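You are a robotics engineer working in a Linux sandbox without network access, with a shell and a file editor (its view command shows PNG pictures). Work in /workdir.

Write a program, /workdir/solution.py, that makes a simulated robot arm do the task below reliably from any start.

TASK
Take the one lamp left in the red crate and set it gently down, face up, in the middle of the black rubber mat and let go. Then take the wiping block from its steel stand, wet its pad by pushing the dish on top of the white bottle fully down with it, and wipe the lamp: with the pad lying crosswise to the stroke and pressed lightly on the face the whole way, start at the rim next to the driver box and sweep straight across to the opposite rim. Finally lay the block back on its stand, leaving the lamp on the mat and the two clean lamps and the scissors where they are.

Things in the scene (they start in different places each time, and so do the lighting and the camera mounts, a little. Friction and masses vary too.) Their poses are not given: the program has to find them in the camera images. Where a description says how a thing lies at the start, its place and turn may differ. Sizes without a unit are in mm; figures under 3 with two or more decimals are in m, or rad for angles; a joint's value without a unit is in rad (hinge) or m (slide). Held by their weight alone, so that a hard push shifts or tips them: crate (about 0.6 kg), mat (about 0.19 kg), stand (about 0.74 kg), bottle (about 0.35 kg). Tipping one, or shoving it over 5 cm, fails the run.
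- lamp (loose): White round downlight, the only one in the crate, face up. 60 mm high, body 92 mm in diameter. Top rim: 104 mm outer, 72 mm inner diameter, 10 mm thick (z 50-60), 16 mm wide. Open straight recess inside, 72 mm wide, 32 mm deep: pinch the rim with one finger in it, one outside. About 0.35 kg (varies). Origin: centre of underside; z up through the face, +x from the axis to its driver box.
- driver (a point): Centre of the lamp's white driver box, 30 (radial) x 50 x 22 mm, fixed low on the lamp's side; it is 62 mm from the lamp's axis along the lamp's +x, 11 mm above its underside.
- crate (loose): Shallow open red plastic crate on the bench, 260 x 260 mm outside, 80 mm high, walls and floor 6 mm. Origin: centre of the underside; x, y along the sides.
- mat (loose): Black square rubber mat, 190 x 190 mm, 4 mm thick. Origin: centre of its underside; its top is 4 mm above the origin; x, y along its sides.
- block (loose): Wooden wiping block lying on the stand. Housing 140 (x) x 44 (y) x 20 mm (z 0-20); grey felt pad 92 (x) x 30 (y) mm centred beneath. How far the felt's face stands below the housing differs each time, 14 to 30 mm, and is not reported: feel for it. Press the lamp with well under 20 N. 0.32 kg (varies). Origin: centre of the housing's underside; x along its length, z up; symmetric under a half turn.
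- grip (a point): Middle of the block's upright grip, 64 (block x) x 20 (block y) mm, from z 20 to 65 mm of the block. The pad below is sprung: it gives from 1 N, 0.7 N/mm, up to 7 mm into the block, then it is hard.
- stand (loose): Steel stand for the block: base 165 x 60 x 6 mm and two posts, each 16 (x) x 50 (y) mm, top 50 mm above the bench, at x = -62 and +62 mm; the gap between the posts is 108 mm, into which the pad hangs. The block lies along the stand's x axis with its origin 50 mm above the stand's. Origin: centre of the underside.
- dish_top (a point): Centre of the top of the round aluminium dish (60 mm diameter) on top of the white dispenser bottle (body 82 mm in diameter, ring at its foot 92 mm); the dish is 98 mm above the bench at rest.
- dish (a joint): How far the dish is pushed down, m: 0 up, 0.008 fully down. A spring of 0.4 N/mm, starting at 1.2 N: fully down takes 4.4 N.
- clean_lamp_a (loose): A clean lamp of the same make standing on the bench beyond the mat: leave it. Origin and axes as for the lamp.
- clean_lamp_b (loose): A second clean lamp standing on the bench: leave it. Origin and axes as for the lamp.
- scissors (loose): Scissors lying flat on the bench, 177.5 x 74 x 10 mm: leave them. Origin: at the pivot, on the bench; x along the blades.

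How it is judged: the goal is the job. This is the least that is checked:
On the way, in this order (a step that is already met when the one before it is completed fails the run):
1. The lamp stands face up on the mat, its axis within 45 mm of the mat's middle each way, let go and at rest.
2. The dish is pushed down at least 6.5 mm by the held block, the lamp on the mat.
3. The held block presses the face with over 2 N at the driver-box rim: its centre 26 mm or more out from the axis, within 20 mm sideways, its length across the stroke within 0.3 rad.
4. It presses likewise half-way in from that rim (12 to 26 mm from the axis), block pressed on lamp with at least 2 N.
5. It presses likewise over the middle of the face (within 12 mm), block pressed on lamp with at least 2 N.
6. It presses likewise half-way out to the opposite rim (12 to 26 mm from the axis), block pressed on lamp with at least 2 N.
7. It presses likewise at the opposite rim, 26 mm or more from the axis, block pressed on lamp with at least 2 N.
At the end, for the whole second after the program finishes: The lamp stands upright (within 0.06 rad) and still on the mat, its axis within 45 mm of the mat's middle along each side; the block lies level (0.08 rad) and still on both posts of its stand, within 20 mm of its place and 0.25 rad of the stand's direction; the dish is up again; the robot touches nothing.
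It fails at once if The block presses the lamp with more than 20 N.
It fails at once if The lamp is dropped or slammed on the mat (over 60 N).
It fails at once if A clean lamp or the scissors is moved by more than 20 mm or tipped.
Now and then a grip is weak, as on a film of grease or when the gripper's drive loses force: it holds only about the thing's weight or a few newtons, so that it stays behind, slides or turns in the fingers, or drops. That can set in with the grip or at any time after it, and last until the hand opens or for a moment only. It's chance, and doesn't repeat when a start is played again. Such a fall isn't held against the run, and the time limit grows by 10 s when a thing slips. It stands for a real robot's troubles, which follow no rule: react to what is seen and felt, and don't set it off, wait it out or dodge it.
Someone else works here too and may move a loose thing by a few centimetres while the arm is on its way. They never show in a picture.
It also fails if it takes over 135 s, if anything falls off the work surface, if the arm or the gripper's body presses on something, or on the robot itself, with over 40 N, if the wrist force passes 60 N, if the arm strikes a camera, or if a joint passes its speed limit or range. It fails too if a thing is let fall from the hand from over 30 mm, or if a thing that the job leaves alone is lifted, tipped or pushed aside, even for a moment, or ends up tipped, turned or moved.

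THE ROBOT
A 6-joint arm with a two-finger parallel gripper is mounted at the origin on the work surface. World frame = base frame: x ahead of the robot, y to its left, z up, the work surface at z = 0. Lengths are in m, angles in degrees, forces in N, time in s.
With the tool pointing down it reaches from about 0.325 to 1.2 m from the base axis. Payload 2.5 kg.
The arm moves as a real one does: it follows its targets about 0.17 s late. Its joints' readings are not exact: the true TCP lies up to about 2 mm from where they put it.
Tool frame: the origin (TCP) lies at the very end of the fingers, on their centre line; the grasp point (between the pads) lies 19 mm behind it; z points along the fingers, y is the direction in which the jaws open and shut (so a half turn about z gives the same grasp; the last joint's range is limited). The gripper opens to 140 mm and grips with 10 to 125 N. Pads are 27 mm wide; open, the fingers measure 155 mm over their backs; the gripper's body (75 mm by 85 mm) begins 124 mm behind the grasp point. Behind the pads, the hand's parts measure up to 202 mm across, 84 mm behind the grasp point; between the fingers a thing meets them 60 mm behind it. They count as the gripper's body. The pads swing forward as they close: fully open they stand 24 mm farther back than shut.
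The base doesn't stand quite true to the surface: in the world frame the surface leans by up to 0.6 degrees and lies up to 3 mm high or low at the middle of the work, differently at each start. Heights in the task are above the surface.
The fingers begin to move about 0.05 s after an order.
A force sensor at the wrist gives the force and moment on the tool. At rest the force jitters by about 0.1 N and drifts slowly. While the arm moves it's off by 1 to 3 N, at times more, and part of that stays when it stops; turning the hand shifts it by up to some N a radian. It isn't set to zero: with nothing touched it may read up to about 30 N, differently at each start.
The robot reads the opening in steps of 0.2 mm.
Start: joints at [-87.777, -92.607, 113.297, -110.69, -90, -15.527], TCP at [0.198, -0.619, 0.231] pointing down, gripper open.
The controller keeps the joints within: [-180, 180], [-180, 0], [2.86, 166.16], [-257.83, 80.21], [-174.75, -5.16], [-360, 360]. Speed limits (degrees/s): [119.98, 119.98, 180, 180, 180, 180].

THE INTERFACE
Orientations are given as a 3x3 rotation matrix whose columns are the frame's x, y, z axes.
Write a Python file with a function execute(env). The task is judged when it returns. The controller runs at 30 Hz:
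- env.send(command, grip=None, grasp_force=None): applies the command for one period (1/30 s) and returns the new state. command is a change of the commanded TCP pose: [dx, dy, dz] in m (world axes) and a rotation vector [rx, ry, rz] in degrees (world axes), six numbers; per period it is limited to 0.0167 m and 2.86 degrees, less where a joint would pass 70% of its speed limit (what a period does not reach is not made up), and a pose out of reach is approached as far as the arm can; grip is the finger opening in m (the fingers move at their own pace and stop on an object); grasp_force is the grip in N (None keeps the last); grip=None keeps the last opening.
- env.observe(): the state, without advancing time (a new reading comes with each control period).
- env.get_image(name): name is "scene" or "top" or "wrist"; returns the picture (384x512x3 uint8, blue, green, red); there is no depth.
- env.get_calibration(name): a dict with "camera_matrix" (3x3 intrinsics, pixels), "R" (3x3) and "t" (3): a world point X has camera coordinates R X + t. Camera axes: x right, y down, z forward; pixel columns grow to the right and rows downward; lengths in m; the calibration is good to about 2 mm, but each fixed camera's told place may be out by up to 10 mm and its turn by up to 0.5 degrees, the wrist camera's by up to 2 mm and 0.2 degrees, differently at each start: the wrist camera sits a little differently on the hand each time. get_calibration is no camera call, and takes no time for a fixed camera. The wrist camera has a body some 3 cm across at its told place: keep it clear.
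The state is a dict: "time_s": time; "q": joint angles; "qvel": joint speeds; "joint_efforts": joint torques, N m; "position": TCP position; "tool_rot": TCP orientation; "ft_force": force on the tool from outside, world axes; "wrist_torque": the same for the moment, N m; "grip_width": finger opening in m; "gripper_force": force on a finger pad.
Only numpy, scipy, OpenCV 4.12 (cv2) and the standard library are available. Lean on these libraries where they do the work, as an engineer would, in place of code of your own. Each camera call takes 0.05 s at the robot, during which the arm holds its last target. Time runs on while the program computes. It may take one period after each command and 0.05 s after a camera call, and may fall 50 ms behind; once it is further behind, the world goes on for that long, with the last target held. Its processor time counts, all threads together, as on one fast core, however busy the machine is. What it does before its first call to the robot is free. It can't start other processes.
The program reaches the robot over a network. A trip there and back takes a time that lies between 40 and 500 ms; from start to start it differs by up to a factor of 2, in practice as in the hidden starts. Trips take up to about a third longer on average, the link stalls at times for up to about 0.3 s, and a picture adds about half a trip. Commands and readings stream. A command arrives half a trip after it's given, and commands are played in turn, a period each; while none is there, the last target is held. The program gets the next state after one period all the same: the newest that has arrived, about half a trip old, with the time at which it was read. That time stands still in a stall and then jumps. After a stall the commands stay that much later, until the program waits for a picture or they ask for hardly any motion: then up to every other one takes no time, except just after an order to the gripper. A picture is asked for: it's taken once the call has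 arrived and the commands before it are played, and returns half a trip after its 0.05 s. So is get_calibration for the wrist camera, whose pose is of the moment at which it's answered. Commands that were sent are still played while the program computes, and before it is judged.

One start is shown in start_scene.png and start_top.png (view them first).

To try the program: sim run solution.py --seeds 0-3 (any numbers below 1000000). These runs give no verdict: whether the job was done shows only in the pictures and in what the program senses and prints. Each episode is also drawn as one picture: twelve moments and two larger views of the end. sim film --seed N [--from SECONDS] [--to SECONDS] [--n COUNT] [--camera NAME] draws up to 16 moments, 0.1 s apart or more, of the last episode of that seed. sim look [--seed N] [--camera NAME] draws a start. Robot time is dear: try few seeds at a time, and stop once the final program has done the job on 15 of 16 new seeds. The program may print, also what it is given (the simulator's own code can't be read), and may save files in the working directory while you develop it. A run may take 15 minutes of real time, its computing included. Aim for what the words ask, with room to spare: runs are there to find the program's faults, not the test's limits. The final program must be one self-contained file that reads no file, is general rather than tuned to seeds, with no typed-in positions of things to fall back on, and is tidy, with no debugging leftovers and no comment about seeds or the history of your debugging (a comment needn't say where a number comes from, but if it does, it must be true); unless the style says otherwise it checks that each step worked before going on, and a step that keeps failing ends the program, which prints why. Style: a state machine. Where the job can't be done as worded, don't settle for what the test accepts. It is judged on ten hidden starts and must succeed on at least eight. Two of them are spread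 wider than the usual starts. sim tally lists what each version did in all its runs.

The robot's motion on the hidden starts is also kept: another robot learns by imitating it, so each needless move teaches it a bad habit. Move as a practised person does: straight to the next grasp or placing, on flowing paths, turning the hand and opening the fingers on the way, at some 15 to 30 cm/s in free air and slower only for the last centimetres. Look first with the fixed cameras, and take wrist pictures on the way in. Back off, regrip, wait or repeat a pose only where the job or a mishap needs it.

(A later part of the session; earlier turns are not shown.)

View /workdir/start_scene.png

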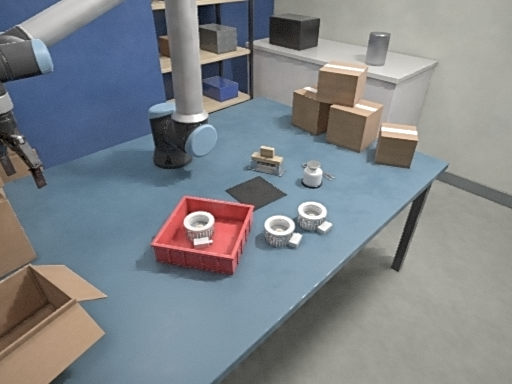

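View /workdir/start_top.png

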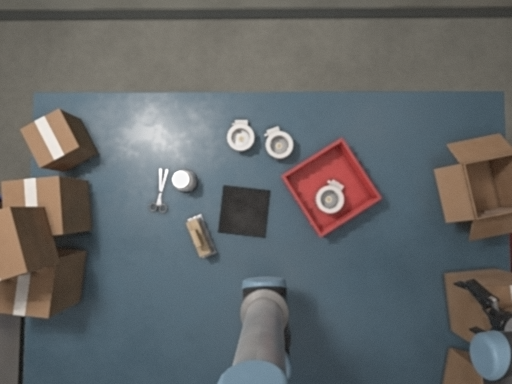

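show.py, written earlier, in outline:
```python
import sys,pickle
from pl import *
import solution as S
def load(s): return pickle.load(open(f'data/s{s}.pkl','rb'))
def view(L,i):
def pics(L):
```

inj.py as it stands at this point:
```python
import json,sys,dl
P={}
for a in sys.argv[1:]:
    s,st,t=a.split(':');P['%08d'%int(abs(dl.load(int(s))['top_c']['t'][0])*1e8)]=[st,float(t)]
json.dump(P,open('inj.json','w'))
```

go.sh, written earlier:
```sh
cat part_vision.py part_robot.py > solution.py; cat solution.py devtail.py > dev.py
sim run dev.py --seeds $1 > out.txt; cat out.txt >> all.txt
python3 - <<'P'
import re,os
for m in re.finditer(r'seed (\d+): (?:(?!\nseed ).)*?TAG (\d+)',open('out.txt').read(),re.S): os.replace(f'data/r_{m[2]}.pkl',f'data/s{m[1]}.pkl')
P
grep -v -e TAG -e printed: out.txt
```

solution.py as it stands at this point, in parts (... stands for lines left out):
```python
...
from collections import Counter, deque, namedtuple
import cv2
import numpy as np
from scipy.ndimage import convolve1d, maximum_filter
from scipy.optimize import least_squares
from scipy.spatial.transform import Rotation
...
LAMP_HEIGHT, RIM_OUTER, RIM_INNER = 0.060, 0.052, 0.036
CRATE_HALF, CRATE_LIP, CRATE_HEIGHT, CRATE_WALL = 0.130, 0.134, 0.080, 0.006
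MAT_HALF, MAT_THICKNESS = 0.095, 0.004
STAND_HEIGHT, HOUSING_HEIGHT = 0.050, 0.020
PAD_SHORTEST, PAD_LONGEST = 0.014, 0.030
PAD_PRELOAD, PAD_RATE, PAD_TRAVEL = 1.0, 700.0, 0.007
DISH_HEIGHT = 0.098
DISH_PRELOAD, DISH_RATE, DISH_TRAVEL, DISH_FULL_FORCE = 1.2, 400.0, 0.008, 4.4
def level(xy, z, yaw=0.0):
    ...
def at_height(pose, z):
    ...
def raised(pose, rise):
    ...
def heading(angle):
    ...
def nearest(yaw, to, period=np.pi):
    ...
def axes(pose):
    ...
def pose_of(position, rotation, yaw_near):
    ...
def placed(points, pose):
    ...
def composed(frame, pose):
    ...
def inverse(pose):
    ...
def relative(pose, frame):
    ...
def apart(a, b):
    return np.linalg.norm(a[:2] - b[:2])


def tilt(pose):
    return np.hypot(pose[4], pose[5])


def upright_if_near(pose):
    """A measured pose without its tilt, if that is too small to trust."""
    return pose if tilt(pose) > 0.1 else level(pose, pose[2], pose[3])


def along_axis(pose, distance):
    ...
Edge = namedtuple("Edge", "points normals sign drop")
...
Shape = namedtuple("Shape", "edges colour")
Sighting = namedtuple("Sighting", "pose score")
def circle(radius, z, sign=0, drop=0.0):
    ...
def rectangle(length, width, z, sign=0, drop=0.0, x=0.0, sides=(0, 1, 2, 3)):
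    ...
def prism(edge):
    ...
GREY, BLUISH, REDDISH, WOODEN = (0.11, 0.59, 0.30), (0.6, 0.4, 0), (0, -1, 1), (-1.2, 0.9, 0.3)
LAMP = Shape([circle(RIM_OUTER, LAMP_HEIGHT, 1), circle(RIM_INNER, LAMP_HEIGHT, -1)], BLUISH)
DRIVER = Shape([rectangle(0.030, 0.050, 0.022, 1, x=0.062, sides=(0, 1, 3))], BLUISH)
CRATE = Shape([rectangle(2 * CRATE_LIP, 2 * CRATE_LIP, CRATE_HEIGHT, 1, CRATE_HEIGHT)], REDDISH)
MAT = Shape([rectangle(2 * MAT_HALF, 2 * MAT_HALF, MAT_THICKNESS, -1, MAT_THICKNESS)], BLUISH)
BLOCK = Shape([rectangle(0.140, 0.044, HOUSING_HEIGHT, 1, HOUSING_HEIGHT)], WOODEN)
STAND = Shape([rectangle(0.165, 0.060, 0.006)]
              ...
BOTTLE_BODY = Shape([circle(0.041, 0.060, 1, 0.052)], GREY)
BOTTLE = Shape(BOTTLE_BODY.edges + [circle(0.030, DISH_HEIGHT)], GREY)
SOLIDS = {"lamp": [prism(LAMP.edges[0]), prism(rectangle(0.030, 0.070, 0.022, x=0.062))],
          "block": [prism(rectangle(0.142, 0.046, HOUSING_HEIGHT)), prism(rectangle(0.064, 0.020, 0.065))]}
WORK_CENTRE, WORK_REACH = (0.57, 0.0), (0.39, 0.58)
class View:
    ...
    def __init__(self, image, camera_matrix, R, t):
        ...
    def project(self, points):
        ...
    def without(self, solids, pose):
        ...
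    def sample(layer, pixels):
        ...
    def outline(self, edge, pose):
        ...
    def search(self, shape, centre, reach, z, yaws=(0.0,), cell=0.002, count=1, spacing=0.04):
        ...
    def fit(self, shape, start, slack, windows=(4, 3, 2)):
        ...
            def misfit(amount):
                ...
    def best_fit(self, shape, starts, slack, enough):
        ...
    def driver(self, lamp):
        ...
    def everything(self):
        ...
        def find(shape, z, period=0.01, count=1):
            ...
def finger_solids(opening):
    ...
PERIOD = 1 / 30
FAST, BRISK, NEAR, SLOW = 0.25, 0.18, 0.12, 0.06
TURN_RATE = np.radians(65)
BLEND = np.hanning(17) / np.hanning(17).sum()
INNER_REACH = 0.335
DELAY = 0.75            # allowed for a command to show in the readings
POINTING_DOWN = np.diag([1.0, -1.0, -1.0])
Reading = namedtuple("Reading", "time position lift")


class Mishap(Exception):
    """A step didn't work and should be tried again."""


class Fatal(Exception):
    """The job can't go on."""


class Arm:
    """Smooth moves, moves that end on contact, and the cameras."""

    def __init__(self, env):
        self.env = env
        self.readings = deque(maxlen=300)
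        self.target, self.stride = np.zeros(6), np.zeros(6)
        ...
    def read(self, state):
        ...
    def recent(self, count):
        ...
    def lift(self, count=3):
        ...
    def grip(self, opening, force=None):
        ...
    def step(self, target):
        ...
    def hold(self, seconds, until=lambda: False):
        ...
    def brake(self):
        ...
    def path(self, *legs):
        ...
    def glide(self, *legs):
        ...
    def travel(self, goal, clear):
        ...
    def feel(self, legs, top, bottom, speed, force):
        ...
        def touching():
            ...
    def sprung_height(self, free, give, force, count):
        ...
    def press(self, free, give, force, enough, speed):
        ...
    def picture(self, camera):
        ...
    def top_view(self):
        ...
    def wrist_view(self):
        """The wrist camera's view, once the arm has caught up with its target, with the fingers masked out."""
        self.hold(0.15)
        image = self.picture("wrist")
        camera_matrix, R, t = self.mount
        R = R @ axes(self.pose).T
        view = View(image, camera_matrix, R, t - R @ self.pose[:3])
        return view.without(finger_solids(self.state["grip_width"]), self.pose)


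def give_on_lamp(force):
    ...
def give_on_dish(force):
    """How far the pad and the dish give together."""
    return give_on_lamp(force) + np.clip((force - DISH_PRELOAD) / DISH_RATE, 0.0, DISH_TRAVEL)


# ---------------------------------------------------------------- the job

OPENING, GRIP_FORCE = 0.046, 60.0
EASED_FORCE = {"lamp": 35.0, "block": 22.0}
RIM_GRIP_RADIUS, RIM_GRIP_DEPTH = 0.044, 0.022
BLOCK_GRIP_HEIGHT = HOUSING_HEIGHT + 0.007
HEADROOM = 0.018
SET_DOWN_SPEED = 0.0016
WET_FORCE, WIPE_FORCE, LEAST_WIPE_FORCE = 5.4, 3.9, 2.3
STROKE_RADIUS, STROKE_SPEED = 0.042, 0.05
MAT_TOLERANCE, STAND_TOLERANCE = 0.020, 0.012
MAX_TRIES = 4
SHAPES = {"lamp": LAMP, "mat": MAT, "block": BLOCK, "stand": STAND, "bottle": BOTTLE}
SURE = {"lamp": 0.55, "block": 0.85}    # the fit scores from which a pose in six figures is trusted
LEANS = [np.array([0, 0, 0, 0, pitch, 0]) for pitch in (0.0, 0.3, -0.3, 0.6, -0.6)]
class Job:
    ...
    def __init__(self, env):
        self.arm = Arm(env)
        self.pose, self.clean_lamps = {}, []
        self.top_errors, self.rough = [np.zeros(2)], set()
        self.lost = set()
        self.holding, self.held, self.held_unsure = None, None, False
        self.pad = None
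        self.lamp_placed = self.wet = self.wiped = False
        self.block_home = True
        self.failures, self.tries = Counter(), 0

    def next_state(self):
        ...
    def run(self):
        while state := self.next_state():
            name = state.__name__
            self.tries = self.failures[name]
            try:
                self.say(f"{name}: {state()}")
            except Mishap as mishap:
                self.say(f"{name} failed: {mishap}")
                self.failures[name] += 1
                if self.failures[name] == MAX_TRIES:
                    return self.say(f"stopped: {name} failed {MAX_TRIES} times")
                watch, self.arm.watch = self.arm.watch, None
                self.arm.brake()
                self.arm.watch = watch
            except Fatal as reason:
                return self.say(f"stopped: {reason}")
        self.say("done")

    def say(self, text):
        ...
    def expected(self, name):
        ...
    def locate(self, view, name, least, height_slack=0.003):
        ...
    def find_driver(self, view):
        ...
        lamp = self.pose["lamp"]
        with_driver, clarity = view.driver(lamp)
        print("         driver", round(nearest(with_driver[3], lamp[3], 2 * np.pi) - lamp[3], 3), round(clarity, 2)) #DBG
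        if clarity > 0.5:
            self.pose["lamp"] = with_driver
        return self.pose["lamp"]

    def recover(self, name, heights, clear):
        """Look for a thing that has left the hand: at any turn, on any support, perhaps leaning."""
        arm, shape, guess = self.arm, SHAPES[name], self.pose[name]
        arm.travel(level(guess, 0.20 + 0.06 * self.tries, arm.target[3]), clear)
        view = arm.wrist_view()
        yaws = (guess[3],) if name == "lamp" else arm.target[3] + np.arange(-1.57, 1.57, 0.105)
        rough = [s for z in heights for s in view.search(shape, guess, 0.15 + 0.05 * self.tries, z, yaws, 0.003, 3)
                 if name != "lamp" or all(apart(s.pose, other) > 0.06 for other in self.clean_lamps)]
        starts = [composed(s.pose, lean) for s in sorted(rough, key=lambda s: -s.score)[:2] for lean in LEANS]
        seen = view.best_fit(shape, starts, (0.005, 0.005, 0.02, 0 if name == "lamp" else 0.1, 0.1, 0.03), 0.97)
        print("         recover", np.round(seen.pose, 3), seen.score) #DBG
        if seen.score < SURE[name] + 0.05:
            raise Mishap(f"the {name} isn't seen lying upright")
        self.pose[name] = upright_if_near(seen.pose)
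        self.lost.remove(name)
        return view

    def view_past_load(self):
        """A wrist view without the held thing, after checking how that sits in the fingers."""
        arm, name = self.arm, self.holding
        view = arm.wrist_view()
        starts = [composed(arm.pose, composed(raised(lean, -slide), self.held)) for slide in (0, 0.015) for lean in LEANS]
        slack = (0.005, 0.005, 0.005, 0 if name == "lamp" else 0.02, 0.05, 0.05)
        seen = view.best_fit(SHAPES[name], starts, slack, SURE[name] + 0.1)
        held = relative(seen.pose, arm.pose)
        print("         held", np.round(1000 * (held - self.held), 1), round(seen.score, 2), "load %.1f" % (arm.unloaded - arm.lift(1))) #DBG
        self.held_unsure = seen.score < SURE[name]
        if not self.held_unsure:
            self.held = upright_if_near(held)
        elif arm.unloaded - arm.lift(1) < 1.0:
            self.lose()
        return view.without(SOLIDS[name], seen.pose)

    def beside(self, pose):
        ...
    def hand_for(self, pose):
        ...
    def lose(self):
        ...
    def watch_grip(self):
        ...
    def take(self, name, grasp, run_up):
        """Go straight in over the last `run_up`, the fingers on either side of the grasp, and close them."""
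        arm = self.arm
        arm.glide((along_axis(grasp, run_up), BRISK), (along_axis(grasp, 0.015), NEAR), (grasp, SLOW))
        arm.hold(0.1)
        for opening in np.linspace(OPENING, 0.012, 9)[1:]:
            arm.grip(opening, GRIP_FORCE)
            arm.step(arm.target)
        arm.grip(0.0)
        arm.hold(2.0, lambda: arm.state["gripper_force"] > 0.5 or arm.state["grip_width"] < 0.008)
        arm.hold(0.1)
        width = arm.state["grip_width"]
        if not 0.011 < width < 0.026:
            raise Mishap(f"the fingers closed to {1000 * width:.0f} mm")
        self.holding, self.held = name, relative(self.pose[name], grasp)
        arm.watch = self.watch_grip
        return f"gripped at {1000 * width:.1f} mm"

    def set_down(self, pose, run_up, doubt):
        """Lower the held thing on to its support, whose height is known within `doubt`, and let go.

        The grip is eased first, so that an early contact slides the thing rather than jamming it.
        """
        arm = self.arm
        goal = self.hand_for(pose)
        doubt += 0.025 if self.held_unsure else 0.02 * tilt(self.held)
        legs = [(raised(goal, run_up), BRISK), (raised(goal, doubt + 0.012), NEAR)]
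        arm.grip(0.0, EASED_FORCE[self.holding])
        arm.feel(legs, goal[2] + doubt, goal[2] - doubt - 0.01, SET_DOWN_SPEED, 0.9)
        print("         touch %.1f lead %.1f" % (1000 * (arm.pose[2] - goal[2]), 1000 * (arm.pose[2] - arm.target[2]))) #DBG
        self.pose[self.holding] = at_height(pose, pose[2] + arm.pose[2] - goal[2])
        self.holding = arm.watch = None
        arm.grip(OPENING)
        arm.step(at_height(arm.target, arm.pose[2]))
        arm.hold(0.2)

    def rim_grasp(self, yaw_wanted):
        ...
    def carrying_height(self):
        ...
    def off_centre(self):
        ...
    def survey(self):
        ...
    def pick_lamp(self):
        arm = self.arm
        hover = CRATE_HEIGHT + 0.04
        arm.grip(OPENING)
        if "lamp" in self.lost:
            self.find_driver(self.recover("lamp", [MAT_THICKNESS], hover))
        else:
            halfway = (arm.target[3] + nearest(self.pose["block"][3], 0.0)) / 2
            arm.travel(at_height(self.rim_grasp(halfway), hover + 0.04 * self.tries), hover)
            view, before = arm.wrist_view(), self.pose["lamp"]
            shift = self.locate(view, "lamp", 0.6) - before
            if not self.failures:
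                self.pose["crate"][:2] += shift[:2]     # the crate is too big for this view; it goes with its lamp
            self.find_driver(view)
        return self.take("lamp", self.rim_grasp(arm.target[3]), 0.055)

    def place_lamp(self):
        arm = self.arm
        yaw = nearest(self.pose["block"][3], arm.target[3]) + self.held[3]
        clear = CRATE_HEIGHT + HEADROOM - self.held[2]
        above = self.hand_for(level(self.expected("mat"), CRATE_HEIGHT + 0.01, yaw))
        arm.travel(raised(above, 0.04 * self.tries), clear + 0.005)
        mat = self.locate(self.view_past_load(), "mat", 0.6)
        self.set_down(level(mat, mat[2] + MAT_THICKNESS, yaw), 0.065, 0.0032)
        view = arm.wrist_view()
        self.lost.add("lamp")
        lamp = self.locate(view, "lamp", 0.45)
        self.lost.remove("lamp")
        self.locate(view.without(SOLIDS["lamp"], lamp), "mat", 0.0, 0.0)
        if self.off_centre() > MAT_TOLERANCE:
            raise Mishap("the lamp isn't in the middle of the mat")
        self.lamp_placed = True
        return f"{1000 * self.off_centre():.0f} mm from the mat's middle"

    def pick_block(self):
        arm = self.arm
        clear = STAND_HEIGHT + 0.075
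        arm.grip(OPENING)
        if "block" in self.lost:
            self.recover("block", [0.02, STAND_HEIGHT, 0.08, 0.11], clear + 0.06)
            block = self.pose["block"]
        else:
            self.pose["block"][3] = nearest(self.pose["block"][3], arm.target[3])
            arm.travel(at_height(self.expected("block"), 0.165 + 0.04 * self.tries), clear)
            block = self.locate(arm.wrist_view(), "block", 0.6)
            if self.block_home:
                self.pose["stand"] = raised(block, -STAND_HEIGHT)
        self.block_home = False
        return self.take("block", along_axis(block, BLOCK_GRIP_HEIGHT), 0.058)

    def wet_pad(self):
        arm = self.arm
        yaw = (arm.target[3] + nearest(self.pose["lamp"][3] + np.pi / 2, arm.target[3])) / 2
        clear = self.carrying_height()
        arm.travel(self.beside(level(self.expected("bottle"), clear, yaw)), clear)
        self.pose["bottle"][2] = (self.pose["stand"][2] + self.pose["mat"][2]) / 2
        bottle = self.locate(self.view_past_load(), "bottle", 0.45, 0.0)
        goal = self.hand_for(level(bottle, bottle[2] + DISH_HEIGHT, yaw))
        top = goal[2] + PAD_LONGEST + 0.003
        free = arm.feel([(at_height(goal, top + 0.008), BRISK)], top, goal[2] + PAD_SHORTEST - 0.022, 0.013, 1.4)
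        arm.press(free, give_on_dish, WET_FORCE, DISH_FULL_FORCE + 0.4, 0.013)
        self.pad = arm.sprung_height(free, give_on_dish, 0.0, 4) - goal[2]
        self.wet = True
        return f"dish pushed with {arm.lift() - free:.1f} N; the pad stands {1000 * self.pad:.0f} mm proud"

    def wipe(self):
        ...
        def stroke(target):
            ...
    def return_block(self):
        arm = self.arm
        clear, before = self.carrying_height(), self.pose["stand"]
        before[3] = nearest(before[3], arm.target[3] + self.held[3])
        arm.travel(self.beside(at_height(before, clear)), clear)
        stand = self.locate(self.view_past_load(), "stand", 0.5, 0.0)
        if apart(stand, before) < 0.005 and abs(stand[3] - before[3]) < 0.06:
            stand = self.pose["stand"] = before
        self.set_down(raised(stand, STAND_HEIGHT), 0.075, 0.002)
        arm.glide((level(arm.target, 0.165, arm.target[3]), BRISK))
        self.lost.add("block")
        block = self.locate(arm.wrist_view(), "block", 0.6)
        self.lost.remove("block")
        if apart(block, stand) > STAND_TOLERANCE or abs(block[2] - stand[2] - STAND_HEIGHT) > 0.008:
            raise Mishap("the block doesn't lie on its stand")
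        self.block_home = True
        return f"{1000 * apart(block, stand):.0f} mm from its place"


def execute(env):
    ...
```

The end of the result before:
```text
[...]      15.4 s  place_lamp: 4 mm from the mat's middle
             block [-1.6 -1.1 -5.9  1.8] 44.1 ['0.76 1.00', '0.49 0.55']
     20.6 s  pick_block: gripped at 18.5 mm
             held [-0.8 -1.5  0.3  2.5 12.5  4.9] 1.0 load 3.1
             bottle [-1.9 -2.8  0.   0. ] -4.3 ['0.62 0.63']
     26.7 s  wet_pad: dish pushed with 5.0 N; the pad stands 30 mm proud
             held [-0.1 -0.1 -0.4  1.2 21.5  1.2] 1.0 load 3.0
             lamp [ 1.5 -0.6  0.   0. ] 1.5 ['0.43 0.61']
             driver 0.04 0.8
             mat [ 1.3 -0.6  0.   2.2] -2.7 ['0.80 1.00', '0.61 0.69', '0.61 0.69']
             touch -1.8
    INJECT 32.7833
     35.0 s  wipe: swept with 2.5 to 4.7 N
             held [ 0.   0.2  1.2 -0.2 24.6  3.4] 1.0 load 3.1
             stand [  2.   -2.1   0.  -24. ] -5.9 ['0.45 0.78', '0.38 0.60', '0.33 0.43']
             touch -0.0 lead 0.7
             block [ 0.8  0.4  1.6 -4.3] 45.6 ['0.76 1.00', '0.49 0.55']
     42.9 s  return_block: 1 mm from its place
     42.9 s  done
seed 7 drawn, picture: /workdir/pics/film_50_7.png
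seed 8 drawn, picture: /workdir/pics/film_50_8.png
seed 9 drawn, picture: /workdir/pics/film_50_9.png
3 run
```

```bash
cd /workdir; wc -l solution.py; python3 - <<'E'
from show import *
def one(s,i,keep=0):
    L=load(s);l=[x for x in L['loc'] if x[0]==i];L['loc']=[max(l,key=lambda x:x[4])] if keep else [];I=pics(L);return I[i//4*384:i//4*384+384,i%4*512:i%4*512+512]
cv2.imwrite('a.png',cv2.resize(np.vstack([np.hstack([one(7,5,1),one(7,6,1)]),np.hstack([one(8,5,1),one(8,6,1)])]),None,fx=1.7,fy=1.7))
for x in load(7)['loc']:
    if x[0]==5: print(np.round(x[3],3),round(x[4],2))
E
```

View /workdir/a.png

```text
818 solution.py
[ 0.358  0.338  0.02   0.45  -0.27  -0.085] 0.97
```

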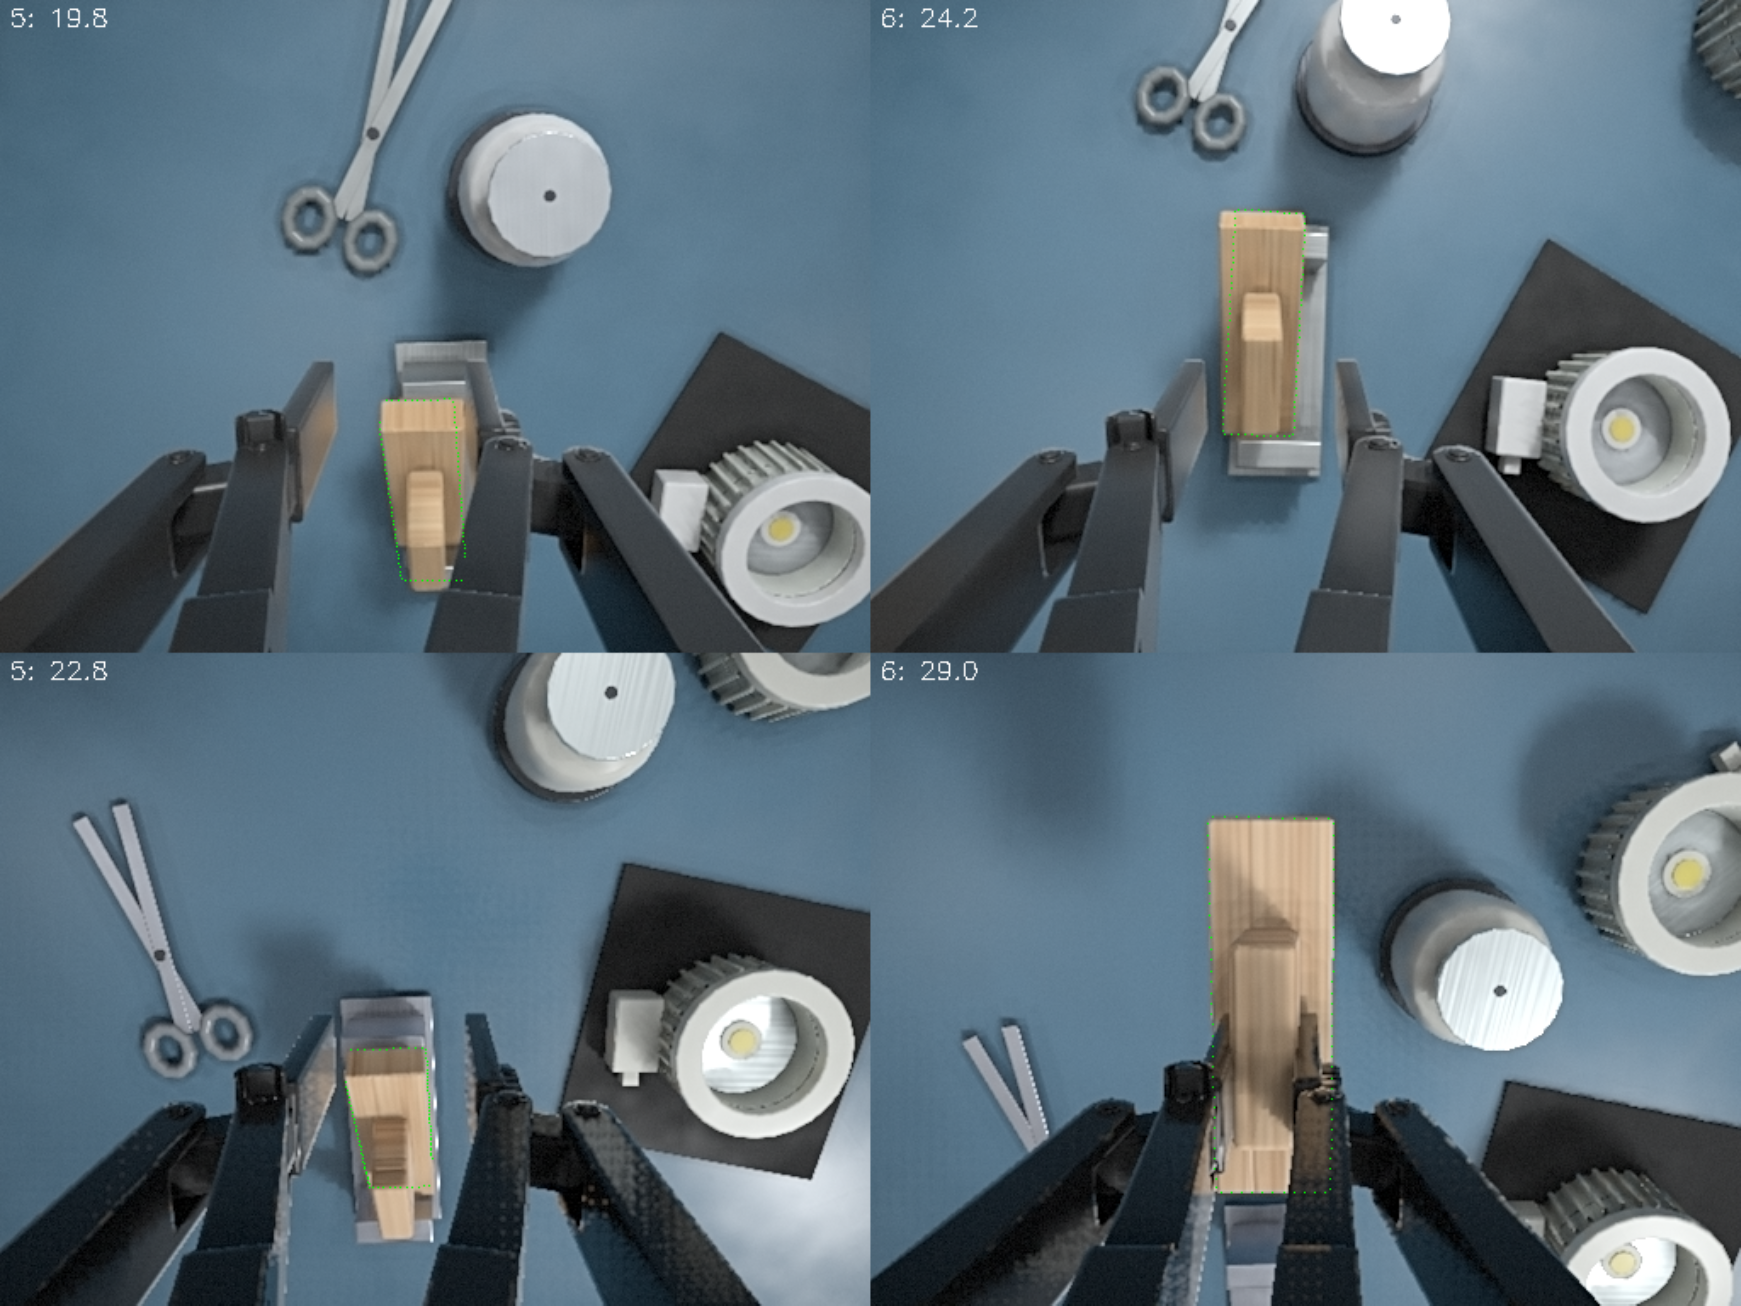

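```bash
cd /workdir; python3 - <<'E'
s=open('/workdir/solution.py').read()
def rep(a,b):
    global s
    assert s.count(a)==1,(s.count(a),a); s=s.replace(a,b)
a=s.index("    def recover(self");b=s.index("    def view_past_load")
s=s[:a]+'''    def recover(self, name, heights, clear):
        """Look for a thing that has gone astray: at any turn, on any support, perhaps leaning.

        Its pose is trusted only from a view in which it lies in the open, ahead of the spread fingers.
        """
        arm, shape = self.arm, SHAPES[name]
        slack = (0.005, 0.005, 0.02, 0 if name == "lamp" else 0.1, 0.1, 0.03)
        for _ in range(3):
            guess = self.pose[name]
            yaw = arm.target[3] if name == "lamp" else nearest(guess[3], arm.target[3])
            arm.travel(level(guess[:2] - 0.04 * heading(yaw), 0.20 + 0.05 * self.tries, yaw), clear)
            arm.grip(WIDE_OPENING)
            view = arm.wrist_view()
            yaws = (guess[3],) if name == "lamp" else yaw + np.arange(-np.pi / 2, np.pi / 2, 0.105)
            rough = [s for z in heights for s in view.search(shape, guess, 0.15 + 0.05 * self.tries, z, yaws, 0.003, 3)
                     if name != "lamp" or all(apart(s.pose, other) > 0.06 for other in self.clean_lamps)]
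            starts = [composed(s.pose, lean) for s in sorted(rough, key=lambda s: -s.score)[:2] for lean in LEANS]
            seen = view.best_fit(shape, starts, slack, 0.98)
            print("         recover", np.round(seen.pose, 3), seen.score) #DBG
            if seen.score < 0.4:
                break
            self.pose[name] = upright_within(seen.pose, LEAST_TILT[name])
            if apart(seen.pose, guess) < 0.025 and abs(seen.pose[3] - guess[3]) % np.pi < np.inf:
                if seen.score < SURE[name] + 0.05:
                    break
                return view
        raise Mishap(f"the {name} isn't seen lying face up")

'''.replace(" and abs(seen.pose[3] - guess[3]) % np.pi < np.inf","")+s[b:]
rep('''def upright_if_near(pose):''','def upright_within(pose, angle):');rep("tilt(pose) > 0.1 else","tilt(pose) > angle else")
rep("upright_if_near(held)","upright_within(held, LEAST_TILT[name])")
rep('''LEANS = [''','''LEAST_TILT = {"lamp": 0.1, "block": 0.055}
LEANS = [''')
rep("OPENING, GRIP_FORCE = 0.046, 60.0","OPENING, WIDE_OPENING, GRIP_FORCE = 0.046, 0.10, 60.0")
rep("self.hold(0.15)\n        image","self.hold(0.27)\n        image")
rep('''class Fatal(Exception):
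    """The job can't go on."""


''','')
rep('''            except Fatal as reason:
                return self.say(f"stopped: {reason}")
''','')
s=s.replace("self.lost","self.astray")
rep('''        arm = self.arm
        arm.glide((along_axis(grasp, run_up)''','''        arm = self.arm
        arm.grip(OPENING)
        arm.glide((along_axis(grasp, run_up)''')
rep('''        if not 0.011 < width < 0.026:
''','''        if not 0.011 < width < 0.026:
            self.astray.add(name)
''')
rep('''        self.holding, self.held = name, relative(self.pose[name], grasp)
''','''        self.astray.discard(name)
        self.holding, self.held = name, relative(self.pose[name], grasp)
''')
rep('''        self.holding = arm.watch = None
        arm.grip(OPENING)
        arm.step(at_height(arm.target, arm.pose[2]))
        arm.hold(0.2)
''','''        self.astray.add(self.holding)   # until it is seen lying as it should
        self.holding = arm.watch = None
        arm.grip(OPENING)
        arm.step(at_height(arm.target, arm.pose[2]))
        arm.hold(0.1)
''')
rep('''        self.astray.add("lamp")
        lamp = self.locate(view, "lamp", 0.45)
        self.astray.remove("lamp")
''','''        lamp = self.locate(view, "lamp", 0.45)
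''')
rep('''        self.lamp_placed = True
''','''        self.astray.remove("lamp")
        self.lamp_placed = True
''')
rep('''        self.astray.add("block")
        block = self.locate(arm.wrist_view(), "block", 0.6)
        self.astray.remove("block")
''','''        block = self.locate(arm.wrist_view(), "block", 0.8)
''')
rep('''        self.block_home = True
        return f"''','''        self.astray.remove("block")
        self.block_home = True
        return f"''')
rep('block = self.locate(arm.wrist_view(), "block", 0.6)','block = self.locate(arm.wrist_view(), "block", 0.75)')
rep('''            view, before = arm.wrist_view(), self.pose["lamp"]
            shift = self.locate(view, "lamp", 0.6) - before
            if not self.failures:
''','''            view, before, in_crate = arm.wrist_view(), self.pose["lamp"], "lamp" in self.rough
            shift = self.locate(view, "lamp", 0.6) - before
            if in_crate:
''')
rep("along_axis(block, BLOCK_GRIP_HEIGHT), 0.058)","along_axis(block, BLOCK_GRIP_HEIGHT + 0.012 * tilt(block)), 0.058)")
rep('''        arm.press(free, give_on_dish, WET_FORCE, DISH_FULL_FORCE + 0.4, 0.013)
        self.pad = arm.sprung_height(free, give_on_dish, 0.0, 4) - goal[2]
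''','''        self.pad = arm.sprung_height(free, give_on_dish, 0.0, 3) - goal[2]
        arm.press(free, give_on_dish, WET_FORCE, DISH_FULL_FORCE + 0.4, 0.013)
''')
open('/workdir/solution.py','w').write(s)
from show import *
for sd,tt in((8,8.4),(9,9.3),(13,8.6),(16,5.3),(18,8.4)):
    L=load(sd);mat=[p for j,n,p0,p,sc in L['loc'] if n==['MAT'] and j==0][0]
    st=min((x[2] for x in L['log']),key=lambda st:abs(st['time_s']-tt));d=st['position']-mat[:3];print(sd,np.round(d,3),np.linalg.norm(d),np.linalg.norm(d[:2]))
E
python3 inj.py 7:pick_block:1.0 11:wet_pad:5.8 13:pick_lamp:0.9; bash go.sh 7,11,13 >/dev/null; grep -v -e TAG -e printed: -e survey: out.txt
```

```text
8 [-0.017 -0.12   0.134] 0.18087933953317692 0.12099196300427982
9 [ 0.026 -0.13   0.131] 0.1863234249411031 0.13228265048261248
13 [-0.026 -0.242  0.137] 0.2794969631352619 0.24386117296542012
16 [-0.025 -0.263  0.064] 0.27167298491113145 0.26409668292659527
18 [-0.022 -0.167  0.134] 0.21529283927298365 0.16867063456907308
seed 7: stopped at 11.25 s: the force at the wrist passed 60 N (11.25 s, 0.41 s of it while the program computed)
  peaks (forces smoothed over 0.04 s; joint_speed as a share of its limit): {'wrist_N': 60.13, 'joint_speed': 0.29}
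             lamp [-1.5  2.4 -5.5  0. ] 0.5 ['0.78 0.91']
             driver 0.02 0.84
      5.8 s  pick_lamp: gripped at 14.4 mm
             held [ -2.7   2.5   0.2   0.  -41.4  29. ] 0.9 load 4.4
             mat [ 0.   3.9 -1.6  2.2] -1.6 ['0.85 1.00']
             touch 4.1 lead 1.9
    ~~~^^^^^^^^^^^^^^^^^^^^^^^^^^^^^^^^^^^^^^^^^^^^^^^^^^^^^^^^
      File "/workdir/dev.py", line 668, in set_down
        arm.step(at_height(arm.target, arm.pose[2]))
        ~~~~~~~~^^^^^^^^^^^^^^^^^^^^^^^^^^^^^^^^^^^^
      File "/workdir/dev.py", line 352, in step
        state = self.env.send(np.r_[target[:3] - self.target[:3], turn], **self.orders)
      File "/workdir/dev.py", line 838, in send
        st = env.send(c, grip=grip, grasp_force=grasp_force); L['log'].append((np.array(c), grip, st)); return st
    Over: ended
    
seed 11: ran (39.89 s, 0.7 s of it while the program computed)
  peaks (forces smoothed over 0.04 s; joint_speed as a share of its limit): {'wrist_N': 57.37, 'joint_speed': 0.26}
             lamp [ 9.7 -2.8 -6.1  0. ] -0.1 ['0.83 0.93']
             driver -0.004 0.83
      6.6 s  pick_lamp: gripped at 14.2 mm
             held [ -3.7   0.6  -0.5   0.  -34.5   6.6] 0.71 load 4.4
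             mat [ 9.9 -0.6 -7.   4.8] -7.0 ['0.81 0.89', '0.53 0.66', '0.51 0.65']
             touch -0.1 lead 0.4
             lamp [ 0.  -1.1 -0.   0. ] -3.1 ['0.72 0.83']
             mat [-0.4 -0.6  0.  -3.6] -7.0 ['0.85 0.91', '0.64 0.72', '0.63 0.71']
     14.1 s  place_lamp: 1 mm from the mat's middle
             block [-0.7  1.4 -7.2 -2.8] 42.8 ['0.79 1.00', '0.53 0.65']
     19.1 s  pick_block: gripped at 18.3 mm
             held [  0.2  -1.9  -0.1  -2.4 -10.7   1.5] 1.0 load 2.9
             bottle [ 1.4 -1.4  0.   0. ] -7.1 ['0.72 0.59']
     24.8 s  wet_pad: dish pushed with 5.1 N; the pad stands 25 mm proud
             held [ 0.  -0.  -0.3  2.6 -6.5 -0.6] 1.0 load 2.9
             lamp [0.6 0.2 0.  0. ] -3.1 ['0.39 0.54', '0.35 0.28']
             driver -0.032 0.87
             mat [ 0.2 -0.1  0.   0.3] -7.0 ['0.85 0.96', '0.69 0.81', '0.65 0.75']
             touch 0.7
    INJECT 30.975
     31.8 s  wipe: swept with 2.9 to 4.2 N
             held [ 0.1 -0.3  1.   0.2  0.4 -0.1] 1.0 load 2.8
             stand [ 1.5 -0.3  0.   8.1] -7.2 ['0.48 0.89', '0.35 0.51', '0.35 0.56']
             touch 5.0 lead 4.0
             block [ 3.2  2.5 -4.5 -2.1] 43.3 ['0.80 1.00', '0.52 0.56']
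     38.4 s  return_block: 4 mm from its place
     38.4 s  done
seed 13: ran (48.34 s, 0.81 s of it while the program computed)
  peaks (forces smoothed over 0.04 s; joint_speed as a share of its limit): {'wrist_N': 8.19, 'joint_speed': 0.27}; upsets: ['mat was moved 32 mm at 14.1 s']
             lamp [-9.5 -5.7 -2.6  0. ] 3.4 ['0.82 0.94']
             driver -0.019 0.8
      6.4 s  pick_lamp: gripped at 14.2 mm
    INJECT 7.25
      7.4 s  place_lamp failed: the lamp slipped out of the fingers
             recover [ 4.710e-01 -2.390e-01  4.000e-03 -2.795e+00 -9.000e-03 -2.000e-03] 0.9277777777777778
             driver 0.001 0.85
     12.2 s  pick_lamp: gripped at 14.0 mm
             held [ -4.8  -3.   -1.7  -0.  -23.  -53.3] 0.88 load 2.6
             mat [-25.8 -33.5  -1.2   9.9] -1.2 ['0.81 1.00']
             touch -0.4 lead 0.7
             lamp [ 3.6 -0.8  0.8  0. ] 3.2 ['0.81 0.77']
             mat [-0.9 -1.4  0.  -6.2] -1.2 ['0.86 0.97', '0.72 0.81', '0.56 0.60']
     20.3 s  place_lamp: 4 mm from the mat's middle
             block [-0.6 -3.7 -2.9  7. ] 47.1 ['0.79 1.00', '0.48 0.56']
     25.8 s  pick_block: gripped at 18.5 mm
             held [-0.8 -1.8  0.   1.7 16.2  4.5] 1.0 load 3.7
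             bottle [ 1.1 -1.8  0.   0. ] -2.0 ['0.65 0.69']
     31.4 s  wet_pad: dish pushed with 5.0 N; the pad stands 30 mm proud
             held [-0.   0.  -0.2 -1.  17.6  2.9] 1.0 load 3.7
             lamp [ 1.3 -0.4  0.   0. ] 3.2 ['0.46 0.69', '0.28 0.16', '0.28 0.21']
             driver 0.001 0.84
             mat [ 1.2 -0.4  0.  -0.7] -1.2 ['0.85 1.00', '0.59 0.68', '0.56 0.67']
             touch -0.6
     39.2 s  wipe: swept with 3.1 to 4.5 N
             held [-0.  -0.1 -0.   0.5 22.5  1.2] 1.0 load 3.8
             stand [ -0.7  -1.8   0.  -17.3] -2.9 ['0.60 0.73', '0.44 0.67', '0.41 0.46']
             touch 0.2 lead 0.6
             block [ 0.5  0.1  0.3 -0.8] 47.6 ['0.79 1.00', '0.49 0.56']
     46.8 s  return_block: 1 mm from its place
     46.8 s  done
seed 7 drawn, picture: /workdir/pics/film_53_7.png
seed 11 drawn, picture: /workdir/pics/film_53_11.png
seed 13 drawn, picture: /workdir/pics/film_53_13.png
3 run
```

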